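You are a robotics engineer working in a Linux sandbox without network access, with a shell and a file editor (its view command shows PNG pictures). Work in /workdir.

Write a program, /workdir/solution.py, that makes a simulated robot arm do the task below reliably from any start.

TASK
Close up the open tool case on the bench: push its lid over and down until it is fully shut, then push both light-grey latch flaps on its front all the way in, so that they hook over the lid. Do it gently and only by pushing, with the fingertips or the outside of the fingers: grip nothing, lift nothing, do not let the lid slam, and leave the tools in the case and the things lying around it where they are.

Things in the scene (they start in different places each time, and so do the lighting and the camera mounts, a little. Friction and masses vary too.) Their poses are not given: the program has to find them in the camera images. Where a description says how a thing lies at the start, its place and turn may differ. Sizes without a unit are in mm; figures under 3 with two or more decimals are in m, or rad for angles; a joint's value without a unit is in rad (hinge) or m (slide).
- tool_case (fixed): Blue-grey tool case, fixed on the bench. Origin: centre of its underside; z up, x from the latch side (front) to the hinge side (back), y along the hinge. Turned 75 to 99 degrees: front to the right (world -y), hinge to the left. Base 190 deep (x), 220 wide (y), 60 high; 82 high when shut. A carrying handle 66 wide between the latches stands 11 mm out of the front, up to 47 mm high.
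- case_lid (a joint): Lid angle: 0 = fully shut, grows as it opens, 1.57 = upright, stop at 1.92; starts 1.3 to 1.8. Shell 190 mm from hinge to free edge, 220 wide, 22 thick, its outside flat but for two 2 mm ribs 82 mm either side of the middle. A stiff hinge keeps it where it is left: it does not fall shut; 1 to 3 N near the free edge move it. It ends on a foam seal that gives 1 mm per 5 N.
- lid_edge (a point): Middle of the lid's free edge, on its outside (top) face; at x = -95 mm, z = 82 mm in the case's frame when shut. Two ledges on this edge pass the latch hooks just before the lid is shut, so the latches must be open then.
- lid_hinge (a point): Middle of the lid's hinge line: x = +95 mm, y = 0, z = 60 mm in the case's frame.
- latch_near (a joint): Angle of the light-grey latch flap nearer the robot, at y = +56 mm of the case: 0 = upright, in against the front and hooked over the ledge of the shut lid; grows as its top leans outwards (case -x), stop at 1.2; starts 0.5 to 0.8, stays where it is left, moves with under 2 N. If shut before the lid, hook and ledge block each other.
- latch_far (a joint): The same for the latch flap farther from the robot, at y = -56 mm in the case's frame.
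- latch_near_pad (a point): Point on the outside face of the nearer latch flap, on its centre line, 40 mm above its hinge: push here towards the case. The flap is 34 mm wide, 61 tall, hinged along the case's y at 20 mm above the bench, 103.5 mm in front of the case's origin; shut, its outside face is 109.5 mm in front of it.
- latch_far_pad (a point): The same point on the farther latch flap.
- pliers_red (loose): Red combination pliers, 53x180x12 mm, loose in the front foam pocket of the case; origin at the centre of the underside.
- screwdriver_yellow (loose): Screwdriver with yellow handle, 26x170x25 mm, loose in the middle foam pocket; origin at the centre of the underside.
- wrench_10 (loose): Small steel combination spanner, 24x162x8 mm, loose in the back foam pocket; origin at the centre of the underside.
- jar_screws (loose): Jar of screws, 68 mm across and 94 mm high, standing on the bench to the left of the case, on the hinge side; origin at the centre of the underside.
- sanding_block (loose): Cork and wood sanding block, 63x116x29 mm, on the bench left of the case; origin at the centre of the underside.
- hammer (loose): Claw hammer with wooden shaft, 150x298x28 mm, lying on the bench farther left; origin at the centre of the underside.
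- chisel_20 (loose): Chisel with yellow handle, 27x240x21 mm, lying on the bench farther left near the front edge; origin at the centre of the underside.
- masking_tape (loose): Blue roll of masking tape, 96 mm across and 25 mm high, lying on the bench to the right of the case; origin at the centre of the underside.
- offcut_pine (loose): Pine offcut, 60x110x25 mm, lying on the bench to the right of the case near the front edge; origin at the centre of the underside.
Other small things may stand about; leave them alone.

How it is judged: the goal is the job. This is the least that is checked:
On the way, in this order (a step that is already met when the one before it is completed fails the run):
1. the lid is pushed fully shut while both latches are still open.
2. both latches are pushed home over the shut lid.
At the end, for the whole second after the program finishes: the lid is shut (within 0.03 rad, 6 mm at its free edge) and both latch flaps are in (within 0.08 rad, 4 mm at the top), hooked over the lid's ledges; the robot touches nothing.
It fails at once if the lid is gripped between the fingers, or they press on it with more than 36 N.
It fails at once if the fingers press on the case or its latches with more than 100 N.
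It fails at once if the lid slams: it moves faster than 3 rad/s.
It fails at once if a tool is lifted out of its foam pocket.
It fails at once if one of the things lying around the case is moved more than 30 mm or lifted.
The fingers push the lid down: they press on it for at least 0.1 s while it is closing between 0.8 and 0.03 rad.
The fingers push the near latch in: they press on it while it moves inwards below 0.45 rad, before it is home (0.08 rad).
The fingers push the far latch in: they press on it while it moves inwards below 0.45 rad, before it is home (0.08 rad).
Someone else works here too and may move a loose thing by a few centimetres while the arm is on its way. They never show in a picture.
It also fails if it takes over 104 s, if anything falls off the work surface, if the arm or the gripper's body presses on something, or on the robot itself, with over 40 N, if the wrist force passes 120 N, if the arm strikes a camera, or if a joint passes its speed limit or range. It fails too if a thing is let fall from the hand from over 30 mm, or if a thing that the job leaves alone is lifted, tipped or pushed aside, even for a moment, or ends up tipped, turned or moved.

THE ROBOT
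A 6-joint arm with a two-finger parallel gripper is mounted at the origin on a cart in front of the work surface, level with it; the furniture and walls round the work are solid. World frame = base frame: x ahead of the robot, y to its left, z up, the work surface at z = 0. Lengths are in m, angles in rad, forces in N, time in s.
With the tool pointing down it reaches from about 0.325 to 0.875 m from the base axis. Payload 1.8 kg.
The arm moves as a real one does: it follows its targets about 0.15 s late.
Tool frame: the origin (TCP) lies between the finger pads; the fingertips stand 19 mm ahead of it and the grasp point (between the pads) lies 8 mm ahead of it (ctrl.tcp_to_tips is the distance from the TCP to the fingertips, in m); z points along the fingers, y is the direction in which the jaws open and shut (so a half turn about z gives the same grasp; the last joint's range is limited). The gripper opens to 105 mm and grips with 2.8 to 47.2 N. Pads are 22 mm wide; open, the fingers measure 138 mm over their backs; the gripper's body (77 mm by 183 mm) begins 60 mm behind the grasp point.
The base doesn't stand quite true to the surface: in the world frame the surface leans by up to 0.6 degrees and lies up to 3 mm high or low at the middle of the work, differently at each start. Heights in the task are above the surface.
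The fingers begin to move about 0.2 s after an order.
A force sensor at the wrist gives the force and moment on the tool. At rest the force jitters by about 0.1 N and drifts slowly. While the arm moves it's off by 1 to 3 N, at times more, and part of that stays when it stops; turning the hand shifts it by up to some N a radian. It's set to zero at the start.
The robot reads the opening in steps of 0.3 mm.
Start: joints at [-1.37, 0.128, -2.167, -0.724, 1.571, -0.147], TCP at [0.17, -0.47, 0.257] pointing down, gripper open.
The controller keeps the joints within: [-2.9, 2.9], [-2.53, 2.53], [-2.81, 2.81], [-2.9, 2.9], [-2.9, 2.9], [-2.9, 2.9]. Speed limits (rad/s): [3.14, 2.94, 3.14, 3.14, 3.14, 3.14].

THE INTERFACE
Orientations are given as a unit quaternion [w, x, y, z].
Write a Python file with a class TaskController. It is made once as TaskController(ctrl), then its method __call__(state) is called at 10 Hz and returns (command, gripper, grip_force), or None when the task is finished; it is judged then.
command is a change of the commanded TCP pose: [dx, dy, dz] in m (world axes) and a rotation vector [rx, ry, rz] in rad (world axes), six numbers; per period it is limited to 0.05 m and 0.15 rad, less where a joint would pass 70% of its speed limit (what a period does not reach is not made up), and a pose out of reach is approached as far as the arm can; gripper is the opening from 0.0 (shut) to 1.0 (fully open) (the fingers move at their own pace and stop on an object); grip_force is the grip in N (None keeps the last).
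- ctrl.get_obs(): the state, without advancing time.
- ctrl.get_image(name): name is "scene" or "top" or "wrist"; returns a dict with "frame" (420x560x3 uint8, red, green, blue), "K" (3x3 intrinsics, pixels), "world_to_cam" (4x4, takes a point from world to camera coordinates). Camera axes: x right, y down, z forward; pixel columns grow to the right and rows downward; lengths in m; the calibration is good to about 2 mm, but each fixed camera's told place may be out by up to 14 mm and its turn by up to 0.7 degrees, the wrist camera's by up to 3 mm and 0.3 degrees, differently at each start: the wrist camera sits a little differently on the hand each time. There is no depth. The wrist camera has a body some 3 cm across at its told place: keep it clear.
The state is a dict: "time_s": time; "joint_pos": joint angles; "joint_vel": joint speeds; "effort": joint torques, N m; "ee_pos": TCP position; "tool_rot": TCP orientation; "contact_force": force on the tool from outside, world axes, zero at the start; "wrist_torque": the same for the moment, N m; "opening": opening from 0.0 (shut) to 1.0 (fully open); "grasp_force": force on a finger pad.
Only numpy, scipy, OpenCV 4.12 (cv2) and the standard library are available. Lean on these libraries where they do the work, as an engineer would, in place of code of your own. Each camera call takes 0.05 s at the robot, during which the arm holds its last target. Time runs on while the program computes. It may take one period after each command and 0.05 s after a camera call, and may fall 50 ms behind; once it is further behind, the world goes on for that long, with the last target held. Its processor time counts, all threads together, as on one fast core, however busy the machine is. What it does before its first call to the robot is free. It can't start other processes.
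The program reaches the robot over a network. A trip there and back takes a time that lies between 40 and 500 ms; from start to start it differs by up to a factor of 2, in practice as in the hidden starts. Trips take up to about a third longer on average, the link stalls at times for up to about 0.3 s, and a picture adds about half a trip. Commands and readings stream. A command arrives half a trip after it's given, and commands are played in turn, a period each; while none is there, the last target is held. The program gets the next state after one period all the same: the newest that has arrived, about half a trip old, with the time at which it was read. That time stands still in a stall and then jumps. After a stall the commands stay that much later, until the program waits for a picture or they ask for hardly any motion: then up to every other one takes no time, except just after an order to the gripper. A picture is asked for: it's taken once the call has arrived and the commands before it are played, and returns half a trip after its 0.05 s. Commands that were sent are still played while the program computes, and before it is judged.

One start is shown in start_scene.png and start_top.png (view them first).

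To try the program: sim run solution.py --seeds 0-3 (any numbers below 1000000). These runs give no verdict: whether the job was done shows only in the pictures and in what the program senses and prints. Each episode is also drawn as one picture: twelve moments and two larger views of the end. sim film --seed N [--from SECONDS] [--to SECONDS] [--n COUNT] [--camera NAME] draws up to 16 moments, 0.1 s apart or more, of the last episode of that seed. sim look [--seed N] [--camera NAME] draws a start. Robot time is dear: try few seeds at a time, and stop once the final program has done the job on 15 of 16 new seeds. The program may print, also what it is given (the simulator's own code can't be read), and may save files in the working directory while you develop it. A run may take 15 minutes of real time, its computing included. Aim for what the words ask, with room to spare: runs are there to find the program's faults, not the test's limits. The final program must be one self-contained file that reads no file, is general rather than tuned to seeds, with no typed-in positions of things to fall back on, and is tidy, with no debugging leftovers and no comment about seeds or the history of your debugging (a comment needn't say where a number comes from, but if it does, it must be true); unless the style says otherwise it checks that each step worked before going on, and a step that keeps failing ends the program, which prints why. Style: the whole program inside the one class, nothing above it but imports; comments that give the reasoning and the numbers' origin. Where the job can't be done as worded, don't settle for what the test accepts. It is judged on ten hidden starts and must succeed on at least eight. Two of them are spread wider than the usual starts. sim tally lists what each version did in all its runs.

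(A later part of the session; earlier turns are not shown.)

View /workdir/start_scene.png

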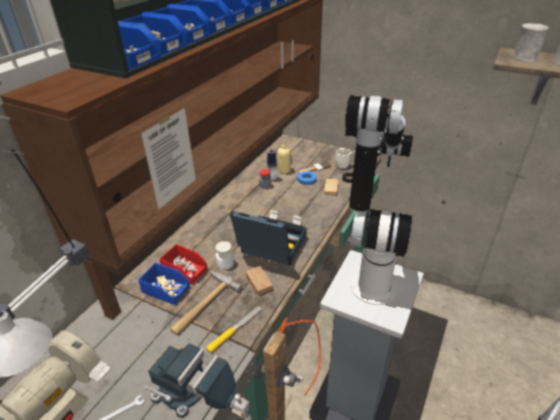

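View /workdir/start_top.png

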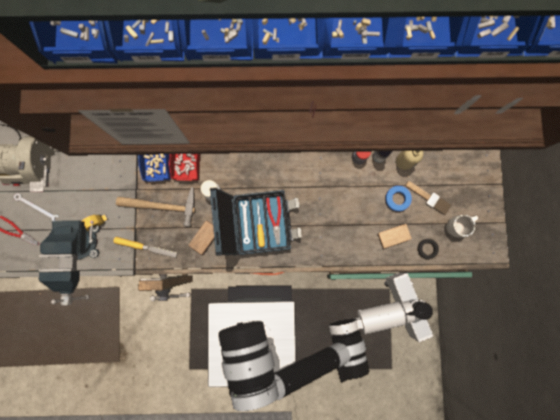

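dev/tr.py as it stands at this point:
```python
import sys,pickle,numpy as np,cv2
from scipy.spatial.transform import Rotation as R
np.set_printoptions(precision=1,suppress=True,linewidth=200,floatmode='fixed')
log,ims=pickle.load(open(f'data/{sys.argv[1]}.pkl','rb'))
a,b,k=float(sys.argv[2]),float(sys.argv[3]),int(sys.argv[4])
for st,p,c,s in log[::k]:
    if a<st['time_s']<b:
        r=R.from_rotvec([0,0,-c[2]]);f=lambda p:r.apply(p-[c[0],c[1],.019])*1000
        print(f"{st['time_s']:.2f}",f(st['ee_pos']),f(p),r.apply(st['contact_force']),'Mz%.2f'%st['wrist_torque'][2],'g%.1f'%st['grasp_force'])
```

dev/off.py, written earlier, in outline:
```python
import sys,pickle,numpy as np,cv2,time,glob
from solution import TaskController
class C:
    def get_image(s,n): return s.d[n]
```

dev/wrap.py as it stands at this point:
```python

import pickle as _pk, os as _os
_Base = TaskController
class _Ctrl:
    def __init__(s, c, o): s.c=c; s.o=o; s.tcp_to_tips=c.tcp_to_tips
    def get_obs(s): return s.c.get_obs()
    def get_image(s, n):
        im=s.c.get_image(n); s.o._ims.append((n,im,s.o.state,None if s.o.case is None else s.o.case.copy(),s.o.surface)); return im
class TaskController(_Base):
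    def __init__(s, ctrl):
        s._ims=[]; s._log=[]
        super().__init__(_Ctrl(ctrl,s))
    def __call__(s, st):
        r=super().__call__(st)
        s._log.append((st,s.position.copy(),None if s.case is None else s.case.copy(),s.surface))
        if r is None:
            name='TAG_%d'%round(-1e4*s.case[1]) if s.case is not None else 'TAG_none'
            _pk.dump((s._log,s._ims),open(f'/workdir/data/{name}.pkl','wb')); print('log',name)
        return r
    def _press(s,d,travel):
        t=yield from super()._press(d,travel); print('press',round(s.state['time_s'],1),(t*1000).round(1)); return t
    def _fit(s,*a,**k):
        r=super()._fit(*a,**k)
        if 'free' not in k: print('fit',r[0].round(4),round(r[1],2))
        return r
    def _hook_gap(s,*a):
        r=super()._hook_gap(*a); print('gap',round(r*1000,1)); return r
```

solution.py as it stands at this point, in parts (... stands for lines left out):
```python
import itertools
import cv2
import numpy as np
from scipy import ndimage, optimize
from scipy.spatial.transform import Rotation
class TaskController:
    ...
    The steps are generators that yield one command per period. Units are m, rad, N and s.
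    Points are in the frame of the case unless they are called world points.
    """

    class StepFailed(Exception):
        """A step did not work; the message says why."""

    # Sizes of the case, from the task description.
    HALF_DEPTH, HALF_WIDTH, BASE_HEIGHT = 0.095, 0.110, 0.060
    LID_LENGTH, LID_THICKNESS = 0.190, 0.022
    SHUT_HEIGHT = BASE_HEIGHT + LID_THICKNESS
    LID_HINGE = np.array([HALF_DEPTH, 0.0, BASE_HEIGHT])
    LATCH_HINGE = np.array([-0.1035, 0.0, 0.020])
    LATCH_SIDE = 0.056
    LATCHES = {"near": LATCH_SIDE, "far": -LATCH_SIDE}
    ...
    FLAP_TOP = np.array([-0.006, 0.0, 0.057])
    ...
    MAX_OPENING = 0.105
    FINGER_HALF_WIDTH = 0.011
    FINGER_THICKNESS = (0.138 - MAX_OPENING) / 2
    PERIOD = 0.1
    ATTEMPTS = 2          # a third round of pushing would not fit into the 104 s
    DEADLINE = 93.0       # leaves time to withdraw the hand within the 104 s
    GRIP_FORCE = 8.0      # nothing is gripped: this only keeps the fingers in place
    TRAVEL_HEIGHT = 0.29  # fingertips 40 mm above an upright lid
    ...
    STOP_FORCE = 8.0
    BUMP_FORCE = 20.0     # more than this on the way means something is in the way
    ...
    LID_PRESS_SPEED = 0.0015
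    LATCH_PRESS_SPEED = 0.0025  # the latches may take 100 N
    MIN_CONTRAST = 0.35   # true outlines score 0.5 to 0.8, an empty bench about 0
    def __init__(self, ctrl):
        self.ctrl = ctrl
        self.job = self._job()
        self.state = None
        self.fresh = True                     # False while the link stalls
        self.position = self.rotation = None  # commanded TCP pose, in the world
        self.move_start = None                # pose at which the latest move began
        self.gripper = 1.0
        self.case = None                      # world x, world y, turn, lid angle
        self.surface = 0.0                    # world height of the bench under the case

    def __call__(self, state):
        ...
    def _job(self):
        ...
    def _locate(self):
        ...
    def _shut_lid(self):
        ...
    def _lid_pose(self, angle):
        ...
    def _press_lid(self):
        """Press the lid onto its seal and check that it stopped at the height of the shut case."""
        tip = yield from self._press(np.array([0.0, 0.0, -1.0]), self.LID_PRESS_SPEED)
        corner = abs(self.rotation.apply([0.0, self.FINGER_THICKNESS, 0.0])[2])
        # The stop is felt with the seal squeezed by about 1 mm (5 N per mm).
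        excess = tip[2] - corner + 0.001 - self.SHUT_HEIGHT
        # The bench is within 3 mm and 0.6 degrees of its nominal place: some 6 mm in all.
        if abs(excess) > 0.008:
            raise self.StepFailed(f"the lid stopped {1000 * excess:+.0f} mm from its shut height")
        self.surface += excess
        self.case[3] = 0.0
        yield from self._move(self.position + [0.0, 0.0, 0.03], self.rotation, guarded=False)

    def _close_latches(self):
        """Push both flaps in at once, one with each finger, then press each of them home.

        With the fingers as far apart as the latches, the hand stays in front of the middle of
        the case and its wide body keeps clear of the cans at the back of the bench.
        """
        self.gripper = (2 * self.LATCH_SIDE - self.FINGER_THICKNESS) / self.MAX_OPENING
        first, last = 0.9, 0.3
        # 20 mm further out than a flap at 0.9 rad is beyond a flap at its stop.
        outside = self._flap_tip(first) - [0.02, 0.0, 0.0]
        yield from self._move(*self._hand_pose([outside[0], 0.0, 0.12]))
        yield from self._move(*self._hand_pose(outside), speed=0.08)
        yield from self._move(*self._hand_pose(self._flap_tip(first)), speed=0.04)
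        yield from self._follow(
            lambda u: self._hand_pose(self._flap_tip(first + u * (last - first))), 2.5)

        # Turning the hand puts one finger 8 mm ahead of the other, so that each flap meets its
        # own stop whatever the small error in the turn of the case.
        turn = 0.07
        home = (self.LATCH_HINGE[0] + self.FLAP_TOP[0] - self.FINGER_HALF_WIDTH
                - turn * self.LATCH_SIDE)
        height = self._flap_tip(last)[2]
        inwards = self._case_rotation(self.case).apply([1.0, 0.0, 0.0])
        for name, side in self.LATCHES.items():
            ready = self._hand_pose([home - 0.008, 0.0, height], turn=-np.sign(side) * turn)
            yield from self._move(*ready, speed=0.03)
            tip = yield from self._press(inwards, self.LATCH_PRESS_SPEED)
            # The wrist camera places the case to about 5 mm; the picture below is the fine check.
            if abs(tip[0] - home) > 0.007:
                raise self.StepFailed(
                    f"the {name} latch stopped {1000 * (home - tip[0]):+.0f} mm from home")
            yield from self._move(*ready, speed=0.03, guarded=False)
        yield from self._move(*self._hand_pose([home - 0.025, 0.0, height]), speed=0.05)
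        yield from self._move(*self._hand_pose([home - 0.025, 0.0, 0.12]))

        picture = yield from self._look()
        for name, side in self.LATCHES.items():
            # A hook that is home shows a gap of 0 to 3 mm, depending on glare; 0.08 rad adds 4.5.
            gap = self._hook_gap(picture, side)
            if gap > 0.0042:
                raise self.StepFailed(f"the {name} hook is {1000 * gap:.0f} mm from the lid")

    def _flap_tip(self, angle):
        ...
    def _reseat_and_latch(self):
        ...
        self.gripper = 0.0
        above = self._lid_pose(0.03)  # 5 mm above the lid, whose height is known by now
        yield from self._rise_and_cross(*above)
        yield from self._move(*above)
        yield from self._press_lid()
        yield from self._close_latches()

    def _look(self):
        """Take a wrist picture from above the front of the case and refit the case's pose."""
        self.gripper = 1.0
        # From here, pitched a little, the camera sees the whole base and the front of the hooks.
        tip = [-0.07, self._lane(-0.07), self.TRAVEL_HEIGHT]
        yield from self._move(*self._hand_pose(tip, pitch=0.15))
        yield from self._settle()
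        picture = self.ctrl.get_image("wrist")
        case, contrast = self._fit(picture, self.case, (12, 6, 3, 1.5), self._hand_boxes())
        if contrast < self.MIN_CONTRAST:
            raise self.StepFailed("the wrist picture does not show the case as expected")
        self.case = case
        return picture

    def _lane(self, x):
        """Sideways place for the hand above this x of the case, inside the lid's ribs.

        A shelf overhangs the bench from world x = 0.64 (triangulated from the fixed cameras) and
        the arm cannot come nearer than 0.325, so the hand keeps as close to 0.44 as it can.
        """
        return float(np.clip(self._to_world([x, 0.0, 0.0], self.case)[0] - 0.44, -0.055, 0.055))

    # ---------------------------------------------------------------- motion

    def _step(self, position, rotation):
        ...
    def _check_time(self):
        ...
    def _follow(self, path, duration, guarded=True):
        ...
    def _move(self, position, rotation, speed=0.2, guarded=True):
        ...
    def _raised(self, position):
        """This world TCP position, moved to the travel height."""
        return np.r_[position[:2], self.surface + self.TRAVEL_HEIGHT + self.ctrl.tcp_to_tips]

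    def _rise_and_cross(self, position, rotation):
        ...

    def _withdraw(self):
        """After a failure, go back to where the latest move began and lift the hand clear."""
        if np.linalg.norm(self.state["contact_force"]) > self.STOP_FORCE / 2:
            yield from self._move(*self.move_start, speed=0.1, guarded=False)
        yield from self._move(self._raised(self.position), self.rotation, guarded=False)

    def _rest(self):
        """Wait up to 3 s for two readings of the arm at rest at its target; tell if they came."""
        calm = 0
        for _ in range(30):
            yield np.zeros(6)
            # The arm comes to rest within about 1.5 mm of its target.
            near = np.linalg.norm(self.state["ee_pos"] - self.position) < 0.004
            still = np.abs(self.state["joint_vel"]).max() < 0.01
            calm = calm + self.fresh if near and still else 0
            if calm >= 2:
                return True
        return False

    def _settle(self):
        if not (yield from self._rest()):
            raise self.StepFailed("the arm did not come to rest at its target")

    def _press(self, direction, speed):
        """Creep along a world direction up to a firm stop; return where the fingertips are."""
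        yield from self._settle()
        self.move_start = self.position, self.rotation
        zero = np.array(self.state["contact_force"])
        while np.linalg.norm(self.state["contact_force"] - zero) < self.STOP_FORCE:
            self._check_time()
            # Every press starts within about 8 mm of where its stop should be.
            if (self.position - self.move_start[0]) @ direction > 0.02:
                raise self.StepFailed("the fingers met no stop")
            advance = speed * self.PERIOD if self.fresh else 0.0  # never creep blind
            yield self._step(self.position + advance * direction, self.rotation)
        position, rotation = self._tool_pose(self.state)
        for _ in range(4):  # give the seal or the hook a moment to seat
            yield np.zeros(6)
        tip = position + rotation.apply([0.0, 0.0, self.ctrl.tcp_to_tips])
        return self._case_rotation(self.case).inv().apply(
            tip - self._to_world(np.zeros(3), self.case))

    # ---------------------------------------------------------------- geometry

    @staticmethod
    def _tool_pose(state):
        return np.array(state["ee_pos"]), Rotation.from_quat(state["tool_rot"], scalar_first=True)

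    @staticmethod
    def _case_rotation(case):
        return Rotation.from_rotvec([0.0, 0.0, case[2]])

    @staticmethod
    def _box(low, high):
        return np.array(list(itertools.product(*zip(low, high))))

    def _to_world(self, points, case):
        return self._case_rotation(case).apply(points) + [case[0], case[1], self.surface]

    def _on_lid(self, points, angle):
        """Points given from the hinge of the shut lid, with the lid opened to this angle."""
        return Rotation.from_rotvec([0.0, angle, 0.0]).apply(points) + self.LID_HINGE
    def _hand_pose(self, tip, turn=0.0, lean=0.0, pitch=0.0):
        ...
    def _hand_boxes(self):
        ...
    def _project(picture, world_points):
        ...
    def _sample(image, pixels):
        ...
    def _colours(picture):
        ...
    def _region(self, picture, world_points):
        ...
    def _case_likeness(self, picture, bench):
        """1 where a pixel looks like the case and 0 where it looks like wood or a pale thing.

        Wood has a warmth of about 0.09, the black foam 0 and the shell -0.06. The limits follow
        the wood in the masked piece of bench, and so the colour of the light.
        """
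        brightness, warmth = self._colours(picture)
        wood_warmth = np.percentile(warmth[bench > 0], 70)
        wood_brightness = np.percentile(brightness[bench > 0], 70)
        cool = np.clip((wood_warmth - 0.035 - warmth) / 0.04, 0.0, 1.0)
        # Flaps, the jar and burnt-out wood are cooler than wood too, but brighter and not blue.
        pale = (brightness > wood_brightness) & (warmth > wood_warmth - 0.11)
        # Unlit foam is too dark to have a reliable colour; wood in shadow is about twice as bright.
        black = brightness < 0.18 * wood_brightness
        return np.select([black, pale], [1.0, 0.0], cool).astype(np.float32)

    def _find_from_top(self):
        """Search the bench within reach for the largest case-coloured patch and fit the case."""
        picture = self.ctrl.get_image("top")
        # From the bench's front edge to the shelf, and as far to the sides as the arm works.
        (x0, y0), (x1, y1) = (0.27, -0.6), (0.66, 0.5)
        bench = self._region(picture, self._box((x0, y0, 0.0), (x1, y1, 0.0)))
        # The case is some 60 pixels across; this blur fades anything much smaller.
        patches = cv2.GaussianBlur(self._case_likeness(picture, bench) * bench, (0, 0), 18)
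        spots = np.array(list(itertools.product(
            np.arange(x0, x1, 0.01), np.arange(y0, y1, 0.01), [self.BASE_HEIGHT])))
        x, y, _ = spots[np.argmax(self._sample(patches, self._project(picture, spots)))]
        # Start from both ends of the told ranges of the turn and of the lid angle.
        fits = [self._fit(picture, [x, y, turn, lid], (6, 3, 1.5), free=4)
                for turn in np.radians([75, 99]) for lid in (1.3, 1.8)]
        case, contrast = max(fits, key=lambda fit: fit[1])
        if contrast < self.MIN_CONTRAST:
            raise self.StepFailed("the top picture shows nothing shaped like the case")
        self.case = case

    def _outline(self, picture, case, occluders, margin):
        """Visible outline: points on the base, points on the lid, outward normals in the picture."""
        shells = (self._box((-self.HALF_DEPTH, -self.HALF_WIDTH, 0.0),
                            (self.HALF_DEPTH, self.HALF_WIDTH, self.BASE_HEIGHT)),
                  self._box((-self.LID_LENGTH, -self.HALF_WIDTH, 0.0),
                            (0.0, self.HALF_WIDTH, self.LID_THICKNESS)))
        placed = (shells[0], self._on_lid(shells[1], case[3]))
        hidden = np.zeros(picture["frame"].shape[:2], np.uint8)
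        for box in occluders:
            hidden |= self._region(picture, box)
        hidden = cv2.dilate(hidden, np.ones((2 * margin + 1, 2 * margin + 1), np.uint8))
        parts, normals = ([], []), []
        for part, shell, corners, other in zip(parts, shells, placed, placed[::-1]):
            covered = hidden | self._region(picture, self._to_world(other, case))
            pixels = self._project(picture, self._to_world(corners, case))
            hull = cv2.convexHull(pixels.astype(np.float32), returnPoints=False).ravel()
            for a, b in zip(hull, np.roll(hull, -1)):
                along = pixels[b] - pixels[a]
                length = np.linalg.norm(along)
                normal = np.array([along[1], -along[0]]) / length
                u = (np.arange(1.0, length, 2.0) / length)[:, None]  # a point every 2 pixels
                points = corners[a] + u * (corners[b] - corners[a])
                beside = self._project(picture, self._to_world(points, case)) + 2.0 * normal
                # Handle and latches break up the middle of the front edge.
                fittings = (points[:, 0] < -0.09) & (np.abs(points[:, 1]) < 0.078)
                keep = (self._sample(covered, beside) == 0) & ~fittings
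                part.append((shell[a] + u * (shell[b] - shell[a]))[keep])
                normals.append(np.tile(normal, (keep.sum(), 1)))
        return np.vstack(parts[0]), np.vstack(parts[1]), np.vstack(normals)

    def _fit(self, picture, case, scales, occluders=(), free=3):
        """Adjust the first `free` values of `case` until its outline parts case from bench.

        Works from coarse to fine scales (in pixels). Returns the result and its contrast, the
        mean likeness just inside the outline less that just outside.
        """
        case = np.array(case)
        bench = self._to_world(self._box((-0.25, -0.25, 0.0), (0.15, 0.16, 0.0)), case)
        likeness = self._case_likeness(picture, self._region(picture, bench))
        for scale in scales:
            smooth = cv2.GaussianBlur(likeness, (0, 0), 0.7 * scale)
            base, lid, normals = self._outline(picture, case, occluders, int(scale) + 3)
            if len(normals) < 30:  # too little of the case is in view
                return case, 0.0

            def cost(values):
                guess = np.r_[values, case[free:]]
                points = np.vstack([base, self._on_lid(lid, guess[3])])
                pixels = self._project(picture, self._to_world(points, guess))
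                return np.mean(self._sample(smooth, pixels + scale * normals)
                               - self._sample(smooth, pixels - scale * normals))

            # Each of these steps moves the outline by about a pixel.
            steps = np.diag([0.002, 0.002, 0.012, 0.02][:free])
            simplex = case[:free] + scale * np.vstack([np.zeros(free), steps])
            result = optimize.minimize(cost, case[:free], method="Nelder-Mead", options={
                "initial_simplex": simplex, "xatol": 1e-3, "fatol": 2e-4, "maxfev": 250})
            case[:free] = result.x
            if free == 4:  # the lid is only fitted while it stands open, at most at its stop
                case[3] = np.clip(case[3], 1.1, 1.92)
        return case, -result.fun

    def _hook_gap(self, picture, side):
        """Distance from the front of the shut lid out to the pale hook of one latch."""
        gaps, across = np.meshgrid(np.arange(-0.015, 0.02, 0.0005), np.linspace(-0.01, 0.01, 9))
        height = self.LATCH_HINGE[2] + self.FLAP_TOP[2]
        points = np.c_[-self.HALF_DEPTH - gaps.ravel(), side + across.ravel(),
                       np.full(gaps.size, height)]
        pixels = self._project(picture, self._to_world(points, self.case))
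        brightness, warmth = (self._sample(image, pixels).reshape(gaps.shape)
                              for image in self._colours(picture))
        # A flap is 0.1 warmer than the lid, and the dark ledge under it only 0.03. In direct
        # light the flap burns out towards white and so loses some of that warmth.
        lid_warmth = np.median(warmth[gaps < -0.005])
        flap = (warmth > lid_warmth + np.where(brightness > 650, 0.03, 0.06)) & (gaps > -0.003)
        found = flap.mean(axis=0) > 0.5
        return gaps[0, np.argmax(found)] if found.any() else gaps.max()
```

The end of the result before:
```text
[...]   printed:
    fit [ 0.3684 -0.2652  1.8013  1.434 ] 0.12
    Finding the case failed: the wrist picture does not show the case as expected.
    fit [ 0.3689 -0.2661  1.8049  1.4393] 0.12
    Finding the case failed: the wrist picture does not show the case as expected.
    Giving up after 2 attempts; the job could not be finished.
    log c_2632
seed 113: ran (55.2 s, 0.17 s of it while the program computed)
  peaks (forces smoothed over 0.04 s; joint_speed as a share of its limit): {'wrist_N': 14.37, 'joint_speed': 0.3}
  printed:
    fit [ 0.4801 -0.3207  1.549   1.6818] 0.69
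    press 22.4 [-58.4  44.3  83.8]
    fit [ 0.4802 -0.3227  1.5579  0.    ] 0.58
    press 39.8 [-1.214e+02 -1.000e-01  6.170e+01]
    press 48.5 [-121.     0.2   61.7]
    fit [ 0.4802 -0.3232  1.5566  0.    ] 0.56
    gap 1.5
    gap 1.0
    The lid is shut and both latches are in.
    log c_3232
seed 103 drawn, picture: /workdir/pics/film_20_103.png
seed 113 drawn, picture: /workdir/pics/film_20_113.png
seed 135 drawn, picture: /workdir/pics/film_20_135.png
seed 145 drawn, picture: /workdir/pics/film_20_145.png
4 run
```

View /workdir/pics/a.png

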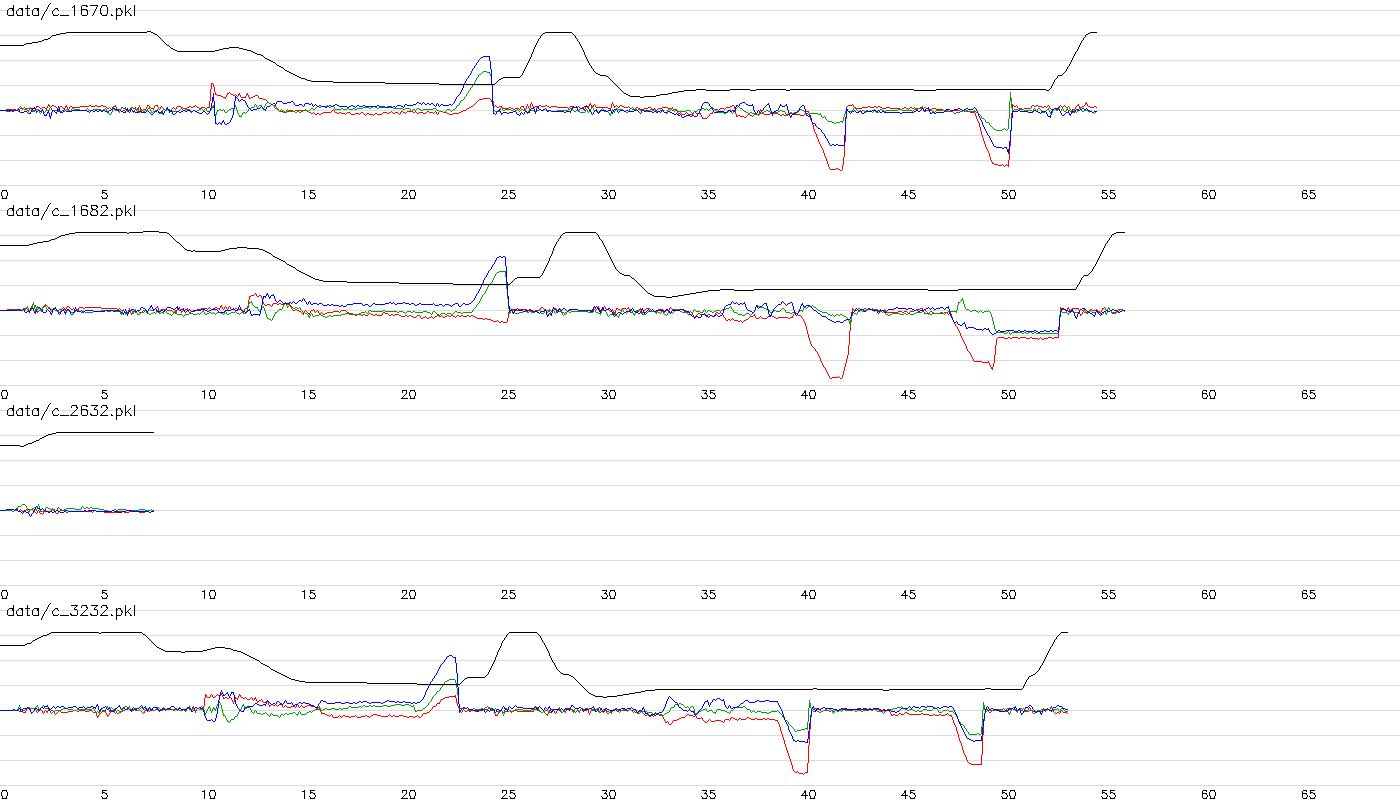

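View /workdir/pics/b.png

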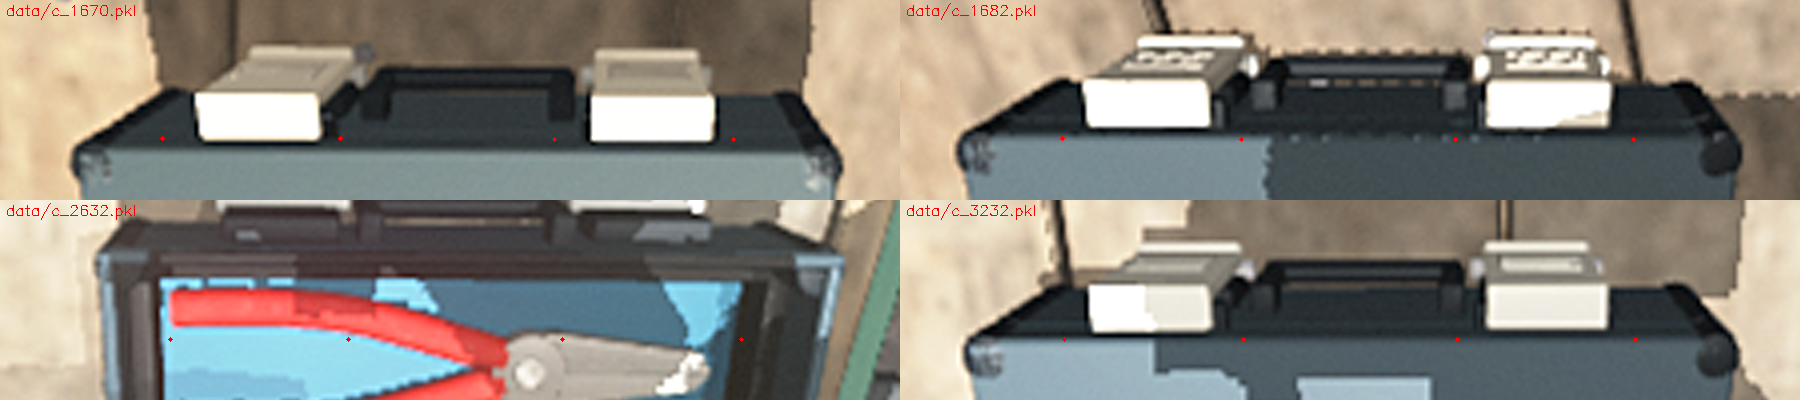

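```bash
cd /workdir; python3 dev/tr.py c_1682 45.5 53.5 2; cat > dev/lk.py <<'E'
import sys,pickle,numpy as np,cv2
sys.path.insert(0,'/workdir');sys.path.insert(0,'/workdir/dev')
from off import *
V=[]
for n,k in(('c_2632',1),('c_1670',1),('c_1670',2)):
    log,ims=pickle.load(open(f'data/{n}.pkl','rb'));_,im,st,c,s=ims[k];t=TaskController(C());t.state=st;t.surface=s
    t.case,q=t._fit(im,c,(12,6,3,1.5),t._hand_boxes());print(c,t.case,q,s)
    bench=t._region(im,t._to_world(t._box((-.25,-.25,0),(.15,.16,0)),c));L=t._case_likeness(im,bench);b,w=t._colours(im);print(np.percentile(w[bench>0],70),np.percentile(b[bench>0],70))
    v=im['frame'][...,::-1].copy()
    for cc,col in((c,(255,0,255)),(t.case,(0,255,0))):
        b_,l,_=t._outline(im,cc,t._hand_boxes(),4)
        for p in t._project(im,t._to_world(np.vstack([b_,t._on_lid(l,cc[3])]),cc)): v[int(round(p[1])),int(round(p[0]))]=col
    V.append(cv2.hconcat([x[40:350,80:480] for x in(v,cv2.cvtColor((L*255).astype(np.uint8),8),cv2.applyColorMap(np.clip(128+w*600,0,255).astype(np.uint8),2))]))
cv2.imwrite('pics/a.png',cv2.resize(cv2.vconcat(V),None,fx=1.6,fy=1.6))
E
python3 dev/lk.py
```

View /workdir/pics/a.png

```text
45.53 [-132.8   -0.3   61.2] [-129.9    0.0   60.4] [-0.4 -1.0  0.2] Mz-0.03 g0.3
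45.73 [-132.8   -0.3   61.2] [-129.4    0.0   60.4] [-0.2 -0.8 -0.0] Mz-0.02 g0.2
45.94 [-132.8   -0.3   61.2] [-128.9    0.0   60.4] [ 0.1 -0.5 -0.2] Mz0.00 g0.0
46.14 [-132.8   -0.3   61.2] [-128.4    0.0   60.4] [ 0.2 -0.4 -0.0] Mz0.01 g0.0
46.33 [-131.3   -0.7   61.2] [-127.9    0.0   60.4] [-0.7 -0.4  0.3] Mz-0.03 g0.3
46.53 [-129.5   -0.3   60.8] [-127.4    0.0   60.4] [-0.8 -0.4  0.1] Mz-0.04 g0.3
46.74 [-128.7   -0.1   60.6] [-126.9    0.0   60.4] [-0.7 -0.7  0.2] Mz-0.04 g0.3
46.93 [-128.2   -0.0   60.4] [-126.4    0.0   60.4] [-0.8 -0.7  0.4] Mz-0.04 g0.3
47.14 [-127.7    0.0   60.3] [-125.9    0.0   60.4] [-0.7 -0.5  0.5] Mz-0.03 g0.3
47.33 [-127.3    0.2   60.2] [-125.4    0.0   60.4] [-0.5 -0.6  0.6] Mz-0.05 g0.3
47.54 [-126.7    0.3   60.2] [-124.9    0.0   60.4] [-0.5 -0.4 -1.0] Mz-0.03 g0.3
47.74 [-126.5    0.3   60.8] [-124.4    0.0   60.4] [-2.4 -0.3 -2.5] Mz-0.15 g1.2
47.93 [-126.4    0.1   61.0] [-123.9    0.0   60.4] [-3.8  1.4 -2.8] Mz-0.18 g1.7
48.13 [-126.2    0.1   61.0] [-123.4    0.0   60.4] [-5.7  2.3 -2.9] Mz-0.31 g2.8
48.34 [-126.1    0.2   61.0] [-123.2    0.0   60.4] [-7.6  0.2 -3.7] Mz-0.45 g3.6
48.54 [-126.0    0.2   61.1] [-123.2    0.0   60.4] [-8.8 -0.2 -3.6] Mz-0.52 g4.2
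48.74 [-125.8    0.2   61.1] [-123.7    0.0   60.4] [-10.3  -0.1  -3.7] Mz-0.60 g4.9
48.93 [-125.8    0.2   61.1] [-126.8    0.0   60.4] [-10.2  -0.4  -4.0] Mz-0.61 g4.9
49.13 [-125.8    0.2   61.1] [-130.6    0.0   60.4] [-10.6  -0.4  -4.0] Mz-0.60 g4.9
49.34 [-125.8    0.2   61.1] [-132.4    0.0   60.4] [-10.4  -0.3  -3.8] Mz-0.61 g4.9
49.53 [-125.9    0.2   61.1] [-132.4    0.0   60.4] [-11.0  -0.5  -4.5] Mz-0.66 g5.3
49.74 [-126.2    0.3   61.1] [-132.4    0.0   60.4] [-10.2  -3.5  -4.6] Mz-0.65 g4.9
49.94 [-126.6    0.4   61.1] [-132.4    0.0   60.4] [-5.4 -4.4 -4.1] Mz-0.40 g2.8
50.14 [-126.6    0.4   61.1] [-132.4    0.0   60.4] [-5.6 -4.5 -4.3] Mz-0.41 g2.8
50.34 [-126.6    0.4   61.1] [-132.4    0.0   60.4] [-5.7 -4.7 -4.1] Mz-0.41 g2.9
50.53 [-126.6    0.4   61.1] [-132.4    0.0   60.4] [-5.7 -4.8 -4.2] Mz-0.41 g2.9
50.74 [-126.6    0.4   61.1] [-132.4    0.0   60.4] [-5.5 -4.6 -4.3] Mz-0.40 g2.9
50.94 [-126.6    0.4   61.1] [-132.4    0.0   60.4] [-5.7 -4.5 -4.1] Mz-0.41 g2.9
51.13 [-126.6    0.4   61.1] [-132.4    0.0   60.4] [-5.6 -4.7 -4.2] Mz-0.41 g2.9
51.33 [-126.6    0.4   61.1] [-132.4    0.0   60.4] [-5.7 -4.8 -4.4] Mz-0.41 g2.9
51.54 [-126.6    0.4   61.1] [-132.4    0.0   60.4] [-5.6 -4.4 -4.3] Mz-0.40 g2.9
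51.74 [-126.6    0.4   61.1] [-132.4    0.0   60.4] [-5.6 -4.6 -4.2] Mz-0.41 g2.9
51.94 [-126.6    0.4   61.1] [-132.4    0.0   60.4] [-5.9 -4.6 -4.5] Mz-0.41 g2.9
52.14 [-126.6    0.4   61.1] [-132.4    0.0   60.4] [-5.9 -4.7 -4.2] Mz-0.41 g2.9
52.33 [-126.6    0.4   61.1] [-132.4    0.0   60.4] [-5.7 -4.6 -4.3] Mz-0.40 g2.9
52.53 [-126.6    0.4   61.1] [-135.8    0.0   60.4] [-5.6 -4.7 -4.1] Mz-0.40 g2.9
52.73 [-126.6    0.4   61.1] [-142.7    0.0   60.4] [-5.5 -4.7 -4.1] Mz-0.40 g2.9
52.94 [-126.6    0.4   61.1] [-148.5    0.0   60.4] [-5.6 -4.4 -4.5] Mz-0.42 g2.9
53.14 [-131.1   -0.5   62.5] [-149.4    0.0   63.7] [ 0.2 -0.4  0.4] Mz0.01 g0.0
53.33 [-141.8   -1.1   64.3] [-149.4    0.0   83.7] [-0.4 -0.4 -0.1] Mz-0.00 g0.0
[ 0.4026 -0.2629  1.6657  1.434 ] [ 0.3684 -0.2652  1.8013  1.434 ] 0.1169823631644249 0.0
0.061629005 670.4675
[ 0.4769 -0.1728  1.7311  1.7771] [ 0.4872 -0.1626  1.7072  1.7771] 0.5763146877288818 0.0
0.09377427 630.9572
[ 0.4872 -0.1626  1.7072  0.    ] [ 0.4879 -0.1664  1.7164  0.    ] 0.4531315565109253 -0.00040249033284898983
0.10346831 578.39514
```

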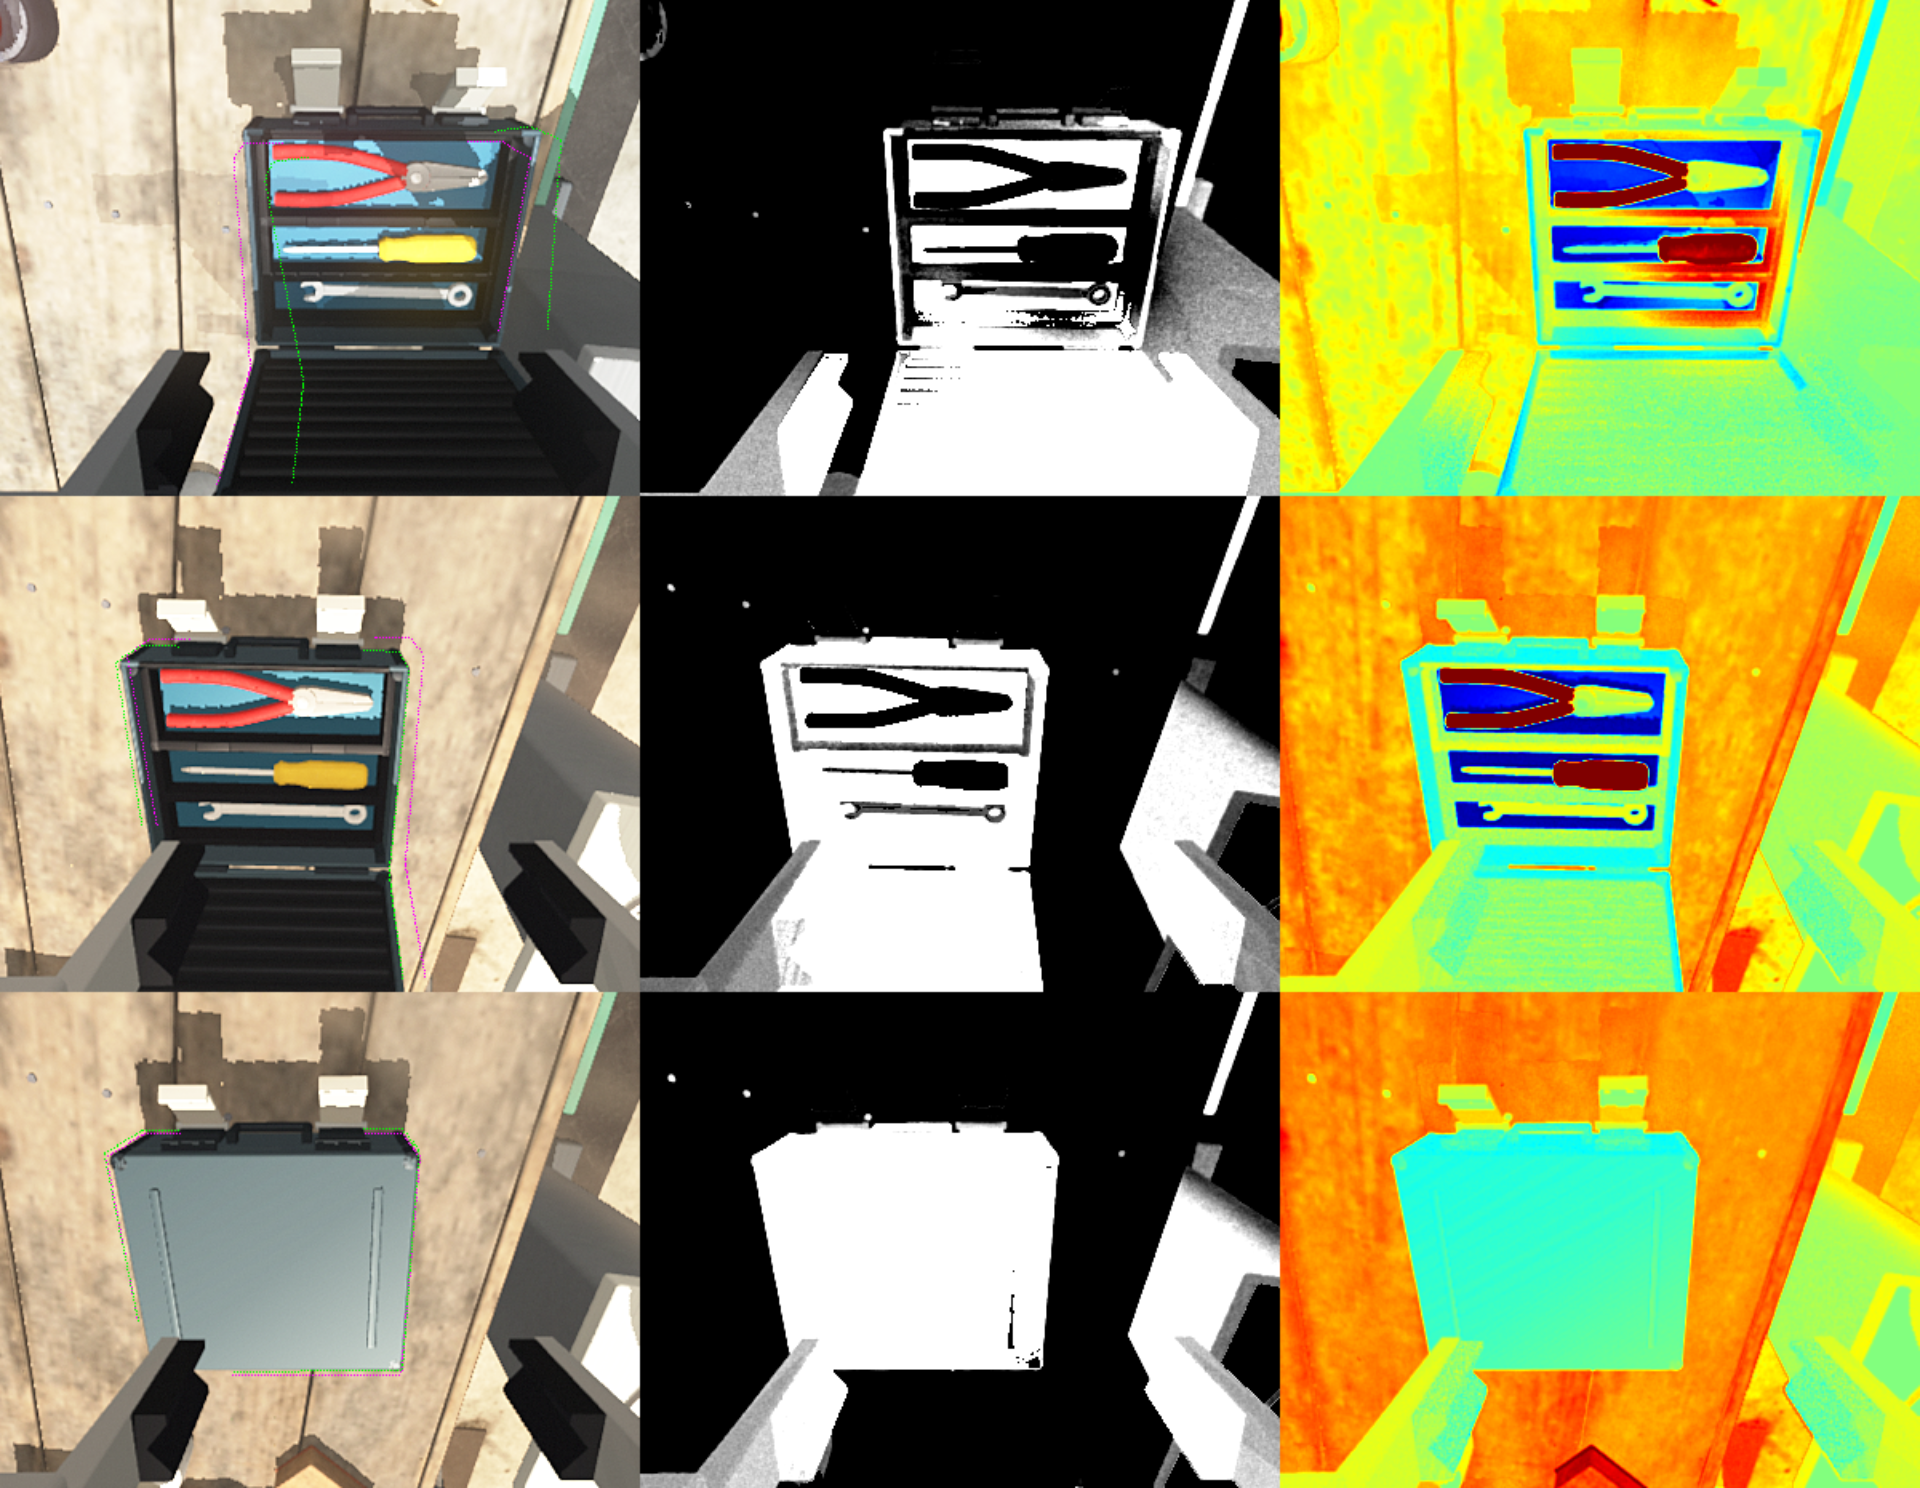

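```bash
cd /workdir; python3 - <<'E'
s=open('solution.py').read()
def rep(a,b,n=1):
    global s
    assert s.count(a)==n,(a,s.count(a))
    s=s.replace(a,b)
def between(a,b,new):
    global s
    i=s.index(a);j=s.index(b,i);s=s[:i]+new+s[j:]
rep("""        self.case = None                      # world x, world y, turn, lid angle
        self.surface = 0.0                    # world height of the bench under the case
""","""        self.case = None                      # world x, y, z of its origin, turn, lid angle
""")
rep("""    # Sizes of the case, from""","""    X, Y, Z, TURN, LID = range(5)  # the entries of a case pose

    # Sizes of the case, from""")
rep("""        self.surface += excess
        self.case[3] = 0.0
""","""        self.case[self.Z] += excess
        self.case[self.LID] = 0.0
""")
rep("self.surface + self.TRAVEL_HEIGHT","self.TRAVEL_HEIGHT")
rep("[0.0, 0.0, case[2]])","[0.0, 0.0, case[self.TURN]])")
rep("""    @staticmethod
    def _case_rotation(case):
        return Rotation.from_rotvec([0.0, 0.0, case[self.TURN]])

""","")
rep("""    def _to_world(self""","""    def _case_rotation(self, case):
        return Rotation.from_rotvec([0.0, 0.0, case[self.TURN]])

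    def _to_world(self""")
rep("[case[0], case[1], self.surface]","case[:3]")
rep("""        return self._case_rotation(self.case).inv().apply(
            tip - self._to_world(np.zeros(3), self.case))
""","""        return self._case_rotation(self.case).inv().apply(tip - self.case[:3])
""")
rep("self._on_lid(shells[1], case[3])","self._on_lid(shells[1], case[self.LID])")
between("    def _look(self):","    def _lane(",'''    def _look(self):
        """Refit the case in a wrist picture; return the picture and the pose that fits it."""
        self.gripper = 1.0
        # From these two views the camera sees the whole base and the front of the hooks. The
        # second is for when glare or a shadow spoils the first.
        for x, pitch in ((-0.07, 0.15), (-0.11, 0.3)):
            # Never beyond the middle, from where the near edge is seen against the dark cart.
            tip = [x, max(self._lane(x), 0.0), self.TRAVEL_HEIGHT]
            yield from self._move(*self._hand_pose(tip, pitch=pitch))
            yield from self._settle()
            picture = self.ctrl.get_image("wrist")
            seen, contrast = self._fit_from_wrist(picture)
            if contrast >= self.MIN_CONTRAST:
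                # The fitted height only takes up the camera's errors; the true one is felt.
                measured = [self.X, self.Y, self.TURN]
                self.case[measured] = seen[measured]
                return picture, seen
        raise self.StepFailed("the wrist pictures do not show the case as expected")

''')
rep("picture = yield from self._look()","picture, seen = yield from self._look()")
rep("self._hook_gap(picture, side)","self._hook_gap(picture, seen, side)")
rep("def _hook_gap(self, picture, side)","def _hook_gap(self, picture, case, side)")
rep("""        pixels = self._project(picture, self._to_world(points, self.case))
        brightness""","""        pixels = self._project(picture, self._to_world(points, case))
        brightness""")
between("            ready = self._hand_pose([home - 0.008","            tip = yield from self._press(inw","""            lead = -np.sign(side) * turn
            yield from self._move(*self._hand_pose([home - 0.008, 0.0, height], lead), speed=0.03)
""")
rep("""            yield from self._move(*ready, speed=0.03, guarded=False)
        yield from self._move(*self._hand_pose([home - 0.025, 0.0, height]), speed=0.05)
        yield from self._move(*self._hand_pose([home - 0.025, 0.0, 0.12]))
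""","""            # Friction in the joints can swallow a 6 mm retreat, so back off well beyond that.
            clear = self._hand_pose([home - 0.02, 0.0, height], lead)
            yield from self._move(*clear, speed=0.05, guarded=False)
        yield from self._move(*self._hand_pose([home - 0.02, 0.0, 0.12]))
""")
between("    def _rest(self):","    def _press(",'''    def _rest(self):
        """Wait up to 3 s for two readings that show the arm still and within 4 mm of its target."""
        calm = 0
        for _ in range(30):
            yield np.zeros(6)
            still = np.abs(self.state["joint_vel"]).max() < 0.01
            calm = calm + self.fresh if still and self._lag() < 0.004 else 0
            if calm >= 2:
                return

    def _settle(self):
        """Come to rest and check that the arm got there, give or take its joint friction."""
        yield from self._rest()
        if self._lag() > 0.01:
            raise self.StepFailed("the arm did not reach its target")

    def _lag(self):
        return np.linalg.norm(self.state["ee_pos"] - self.position)

''')
rep("""        wood_warmth = np.percentile(warmth[bench > 0], 70)
        wood_brightness = np.percentile(brightness[bench > 0], 70)
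""","""        wood = (bench > 0) & (warmth > 0.02)
        coloured = wood & (picture["frame"][..., 0] < 250)  # not burnt out
        if not coloured.any():
            return np.zeros_like(warmth)
        wood_warmth = np.median(warmth[coloured])
        wood_brightness = np.percentile(brightness[wood], 60)
""")
between("        fits = [self._fit(picture, [x, y, turn","    def _outline(",'''        starts = [[x, y, 0.0, turn, lid] for turn in np.radians([75, 99]) for lid in (1.3, 1.8)]
        case, contrast = self._fit(picture, starts, [self.X, self.Y, self.TURN, self.LID], (6, 3, 1.5))
        if contrast < self.MIN_CONTRAST:
            raise self.StepFailed("the top picture shows nothing shaped like the case")
        self.case = case

    def _fit_from_wrist(self, picture):
        """Fit from the present estimate and from four others 2 cm around it."""
        shifts = ((0, 0), (0.02, 0), (-0.02, 0), (0, 0.02), (0, -0.02))
        starts = [self.case + [dx, dy, 0, 0, 0] for dx, dy in shifts]
        return self._fit(picture, starts, [self.X, self.Y, self.Z, self.TURN], (8, 4, 2, 1.5),
                         self._hand_boxes())

''')
between("    def _fit(self, picture","    def _hook_gap(",'''    def _fit(self, picture, starts, free, scales, occluders=()):
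        """Best pose, and its contrast, found from these starts at coarse to fine pixel scales."""
        bench = self._to_world(self._box((-0.25, -0.25, 0.0), (0.15, 0.16, 0.0)), starts[0])
        likeness = self._case_likeness(picture, self._region(picture, bench))
        fits = [(np.array(start), 0.0) for start in starts]
        for scale in scales:
            # Closing hides the tools in the case, whose edges would mislead the coarse steps.
            size = 2 * int(scale) + 1
            closed = cv2.morphologyEx(likeness, cv2.MORPH_CLOSE, np.ones((size, size), np.uint8))
            smooth = cv2.GaussianBlur(closed, (0, 0), 0.7 * scale)
            fits = [self._align(picture, smooth, case, free, scale, occluders) for case, _ in fits]
        return max(fits, key=lambda fit: fit[1])

    def _align(self, picture, likeness, case, free, scale, occluders):
        """Adjust the free entries of a pose for the most contrast across the case's outline.

        Contrast is the mean likeness `scale` pixels inside the outline less that outside it.
        """
        base, lid, normals = self._outline(picture, case, occluders, int(scale) + 3)
        if len(normals) < 30:  # too little of the case is in view
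            return case, 0.0
        # One unit moves the outline by about a pixel.
        units = np.diag([0.002, 0.002, 0.004, 0.012, 0.02])[free]

        def pose(offsets):
            guess = case + offsets @ units
            # Bench and camera errors add up to some 12 mm in height.
            guess[self.Z] = np.clip(guess[self.Z], -0.012, 0.012)
            if self.LID in free:  # only fitted while it stands open, at most at its stop
                guess[self.LID] = np.clip(guess[self.LID], 1.1, 1.92)
            return guess

        def cost(offsets):
            guess = pose(offsets)
            points = np.vstack([base, self._on_lid(lid, guess[self.LID])])
            pixels = self._project(picture, self._to_world(points, guess))
            return np.mean(self._sample(likeness, pixels + scale * normals)
                           - self._sample(likeness, pixels - scale * normals))

        simplex = scale * np.vstack([np.zeros(len(free)), np.eye(len(free))])
        result = optimize.minimize(cost, simplex[0], method="Nelder-Mead", options={
            "initial_simplex": simplex, "xatol": 0.1 * scale, "fatol": 5e-4, "maxfev": 200})
        return pose(result.x), -result.fun

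''')
open('solution.py','w').write(s)
E
cat > dev/wrap.py <<'E'

import pickle as _pk
_Base = TaskController
class _Ctrl:
    def __init__(s, c, o): s.c=c; s.o=o; s.tcp_to_tips=c.tcp_to_tips
    def get_image(s, n):
        im=s.c.get_image(n); s.o._ims.append((n,im,s.o.state,None if s.o.case is None else s.o.case.copy(),0)); return im
class TaskController(_Base):
    def __init__(s, ctrl):
        s._ims=[]; s._log=[]
        super().__init__(_Ctrl(ctrl,s))
    def __call__(s, st):
        r=super().__call__(st)
        s._log.append((st,s.position.copy(),None if s.case is None else s.case.copy(),0))
        if r is None:
            name='TAG_%d'%round(-1e4*s.case[1]) if s.case is not None else 'TAG_none'
            _pk.dump((s._log,s._ims),open(f'/workdir/data/{name}.pkl','wb')); print('log',name)
        return r
    def _press(s,d,v):
        t=yield from super()._press(d,v); print('press',round(s.state['time_s'],1),[round(float(x)*1000,1) for x in t]); return t
    def _fit_from_wrist(s,*a):
        r=super()._fit_from_wrist(*a); print('fit',[round(float(x),4) for x in r[0]],round(r[1],2)); return r
    def _hook_gap(s,*a):
        r=super()._hook_gap(*a); print('gap',round(r*1000,1)); return r
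E
cat > dev/off2.py <<'E'
import sys,pickle,numpy as np,cv2,time,glob
sys.path.insert(0,'/workdir');sys.path.insert(0,'/workdir/dev')
from off import C,alter,TaskController
np.set_printoptions(precision=4,suppress=True,linewidth=200)
G=[(1.08,1,.88),(.92,1,1.08),(.6,.6,.6),(1.25,1.25,1.25)]
rng=np.random.default_rng(0)
for f in sorted(sum((glob.glob(f'data/{p}_*') for p in sys.argv[1:]),[])):
    log,ims=pickle.load(open(f,'rb'))
    for k,(n,im,st,c,s) in enumerate(ims):
        if n!='wrist': continue
        if len(c)==4: c=np.array([c[0],c[1],s,c[2],c[3]])
        t=TaskController(C());t.state=st;t.case=c;t0=time.time();c0,q=t._fit_from_wrist(im);t0=time.time()-t0
        gap=lambda im,c:[round(float(t._hook_gap(im,c,y))*1000,1) for y in(.056,-.056)] if c[4]==0 else []
        E=[];g2=[]
        for g in G:
            a=rng.uniform(0,7);t.case=np.r_[c0[:2]+.035*np.array([np.cos(a),np.sin(a)]),0,c0[3]+rng.uniform(-.05,.05),c0[4]]
            im2=alter(im,g);c1,q1=t._fit_from_wrist(im2);E.append([*(c1-c0)[:4],q1]);g2+=gap(im2,c1)
        E=np.array(E);print(f[5:-4],k,c0,round(q,2),'%.1fs'%t0,gap(im,c0),'|',np.abs(E[:,:4]).max(0),E[:,4].min().round(2),(min(g2),max(g2)) if g2 else '')
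E
python3 dev/off2.py a b > o1.txt & python3 dev/off2.py c s > o2.txt &
sed -i 's/q=t._fit(c.d\[.top.\],t.case,(1.5,),free=4)\[1\]/q=t._fit(c.d["top"],[t.case],[0,1,3,4],(1.5,))[1]/; s/t.case\[3\]/t.case[4]/; s/yaw=o\[:,2\]/yaw=o[:,3]/' dev/spread.py; python3 dev/spread.py | head -1; wait; cat o1.txt o2.txt; rm o1.txt o2.txt
```

```text
[ 0.3961 -0.3252  0.      1.3188  1.3264  0.5106] [0.5409 0.014  0.     1.7192 1.92   0.7713]
a_2245 1 [ 0.4473 -0.2203 -0.0053  1.5499  1.4732] 0.78 0.6s [] | [0.0001 0.0003 0.0007 0.0015] 0.76 
a_2245 2 [ 0.4473 -0.2205 -0.0065  1.5481  0.    ] 0.8 0.7s [18.0, 17.5] | [0.0001 0.0006 0.0011 0.0027] 0.74 (17.0, 18.0)
a_2245 3 [ 0.4472 -0.2205 -0.0058  1.5525  0.    ] 0.76 0.5s [3.0, 3.0] | [0.     0.0001 0.0005 0.0011] 0.75 (3.0, 3.0)
a_2934 1 [ 0.4594 -0.2917 -0.0008  1.32    1.7035] 0.78 0.5s [] | [0.0001 0.0002 0.0006 0.0007] 0.78 
a_2934 2 [ 0.459  -0.2922 -0.0014  1.3268  0.    ] 0.78 0.6s [18.5, 18.5] | [0.0001 0.0002 0.0004 0.0005] 0.78 (18.0, 18.5)
a_2934 3 [ 0.459  -0.2927 -0.0013  1.3233  0.    ] 0.77 0.6s [3.0, 3.0] | [0.0001 0.0001 0.0002 0.0004] 0.77 (2.5, 3.5)
b_1224 1 [ 0.4638 -0.1191 -0.0057  1.3218  1.6192] 0.77 0.6s [] | [0.     0.0002 0.0003 0.0008] 0.77 
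b_1224 2 [ 0.4635 -0.1196 -0.007   1.3295  0.    ] 0.79 0.7s [17.0, 17.5] | [0.0001 0.0002 0.0002 0.0005] 0.79 (17.0, 17.5)
b_1224 3 [ 0.4635 -0.1199 -0.0065  1.3275  0.    ] 0.76 0.7s [1.5, 1.5] | [0.     0.0001 0.0003 0.0009] 0.76 (1.5, 2.0)
b_1741 1 [ 0.4313 -0.1705 -0.0026  1.5633  1.7024] 0.75 0.6s [] | [0.0048 0.003  0.0146 0.0098] 0.53 
b_1741 2 [ 0.4313 -0.1711 -0.0035  1.5698  0.    ] 0.79 0.6s [18.0, 17.5] | [0.0001 0.0001 0.0002 0.0006] 0.78 (17.5, 19.0)
b_1741 3 [ 0.4313 -0.1711 -0.0035  1.5713  0.    ] 0.76 0.7s [2.0, 2.5] | [0.0001 0.0001 0.0003 0.0004] 0.76 (2.0, 4.0)
b_2187 1 [ 0.4589 -0.2151 -0.0033  1.4128  1.5524] 0.73 0.7s [] | [0.0001 0.0002 0.0008 0.0006] 0.73 
b_2187 2 [ 0.4586 -0.2157 -0.0038  1.4202  0.    ] 0.78 0.7s [17.5, 11.5] | [0.     0.0002 0.0005 0.0005] 0.78 (11.0, 19.0)
b_2187 3 [ 0.4587 -0.2157 -0.0036  1.4163  0.    ] 0.74 0.7s [3.0, 3.5] | [0.     0.0001 0.0002 0.0005] 0.74 (3.0, 16.0)
b_824 1 [ 0.493  -0.0811 -0.0003  1.5251  1.5274] 0.79 0.7s [] | [0.     0.0001 0.0005 0.0006] 0.79 
b_824 2 [ 0.4929 -0.0813 -0.0011  1.5308  0.    ] 0.79 0.7s [16.5, 17.0] | [0.     0.0001 0.0001 0.0008] 0.79 (16.5, 18.5)
b_824 3 [ 0.4929 -0.081  -0.0009  1.5284  0.    ] 0.76 0.9s [2.0, 2.0] | [0.     0.0002 0.0002 0.0003] 0.76 (2.0, 2.0)
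c_1670 1 [ 0.4863 -0.1617 -0.0081  1.7068  1.7771] 0.79 0.6s [] | [0.0001 0.001  0.0026 0.0011] 0.65 
c_1670 2 [ 0.4861 -0.1621 -0.0081  1.7127  0.    ] 0.77 0.7s [18.5, 18.0] | [0.0002 0.0003 0.001  0.0013] 0.67 (18.0, 19.0)
c_1670 3 [ 0.4861 -0.162  -0.0074  1.7112  0.    ] 0.75 0.7s [3.0, 2.0] | [0.0001 0.0002 0.0004 0.0015] 0.71 (2.0, 15.0)
c_1682 1 [ 0.5438 -0.1673 -0.0018  1.3314  1.3695] 0.79 0.5s [] | [0.0003 0.0006 0.0021 0.0007] 0.73 
c_1682 2 [ 0.5435 -0.1678 -0.0022  1.3333  0.    ] 0.79 0.5s [16.5, 17.0] | [0.0001 0.0001 0.0004 0.0017] 0.78 (16.0, 18.5)
c_1682 3 [ 0.5435 -0.1678 -0.0016  1.3325  0.    ] 0.78 0.5s [2.0, 3.0] | [0.0001 0.0002 0.0003 0.0006] 0.77 (2.0, 14.0)
c_2632 1 [ 0.3949 -0.2841  0.012   1.6466  1.434 ] 0.41 0.7s [] | [0.0022 0.0034 0.0181 0.018 ] 0.66 
c_2632 3 [ 0.397  -0.2806 -0.0055  1.6625  1.4393] 0.68 0.8s [] | [0.0021 0.003  0.0171 0.019 ] 0.44 
c_3232 1 [ 0.4802 -0.3204 -0.0043  1.5531  1.6818] 0.76 0.7s [] | [0.0002 0.0003 0.0009 0.001 ] 0.76 
c_3232 2 [ 0.4802 -0.3204 -0.0041  1.5569  0.    ] 0.8 0.6s [18.5, 18.0] | [0.0001 0.0005 0.0014 0.0028] 0.77 (18.0, 18.0)
c_3232 3 [ 0.4802 -0.3205 -0.0043  1.5588  0.    ] 0.78 0.7s [2.5, 2.5] | [0.0001 0.0007 0.0014 0.002 ] 0.74 (2.0, 3.0)
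s_2068 1 [ 0.5212 -0.2029 -0.003   1.6594  1.4297] 0.74 0.7s [] | [0.     0.0002 0.0008 0.0004] 0.72 
s_2068 2 [ 0.5211 -0.2038 -0.0032  1.6631  0.    ] 0.77 0.7s [14.5, 10.0] | [0.0001 0.0002 0.0003 0.0006] 0.77 (10.0, 14.5)
s_2068 3 [ 0.5211 -0.2038 -0.0033  1.6637  0.    ] 0.72 0.7s [1.5, 9.0] | [0.     0.0002 0.0004 0.0009] 0.71 (2.0, 14.5)
s_2068 4 [ 0.5211 -0.2036 -0.0029  1.664   0.    ] 0.72 0.8s [1.5, 2.0] | [0.     0.0002 0.0002 0.0022] 0.71 (1.5, 2.5)
```

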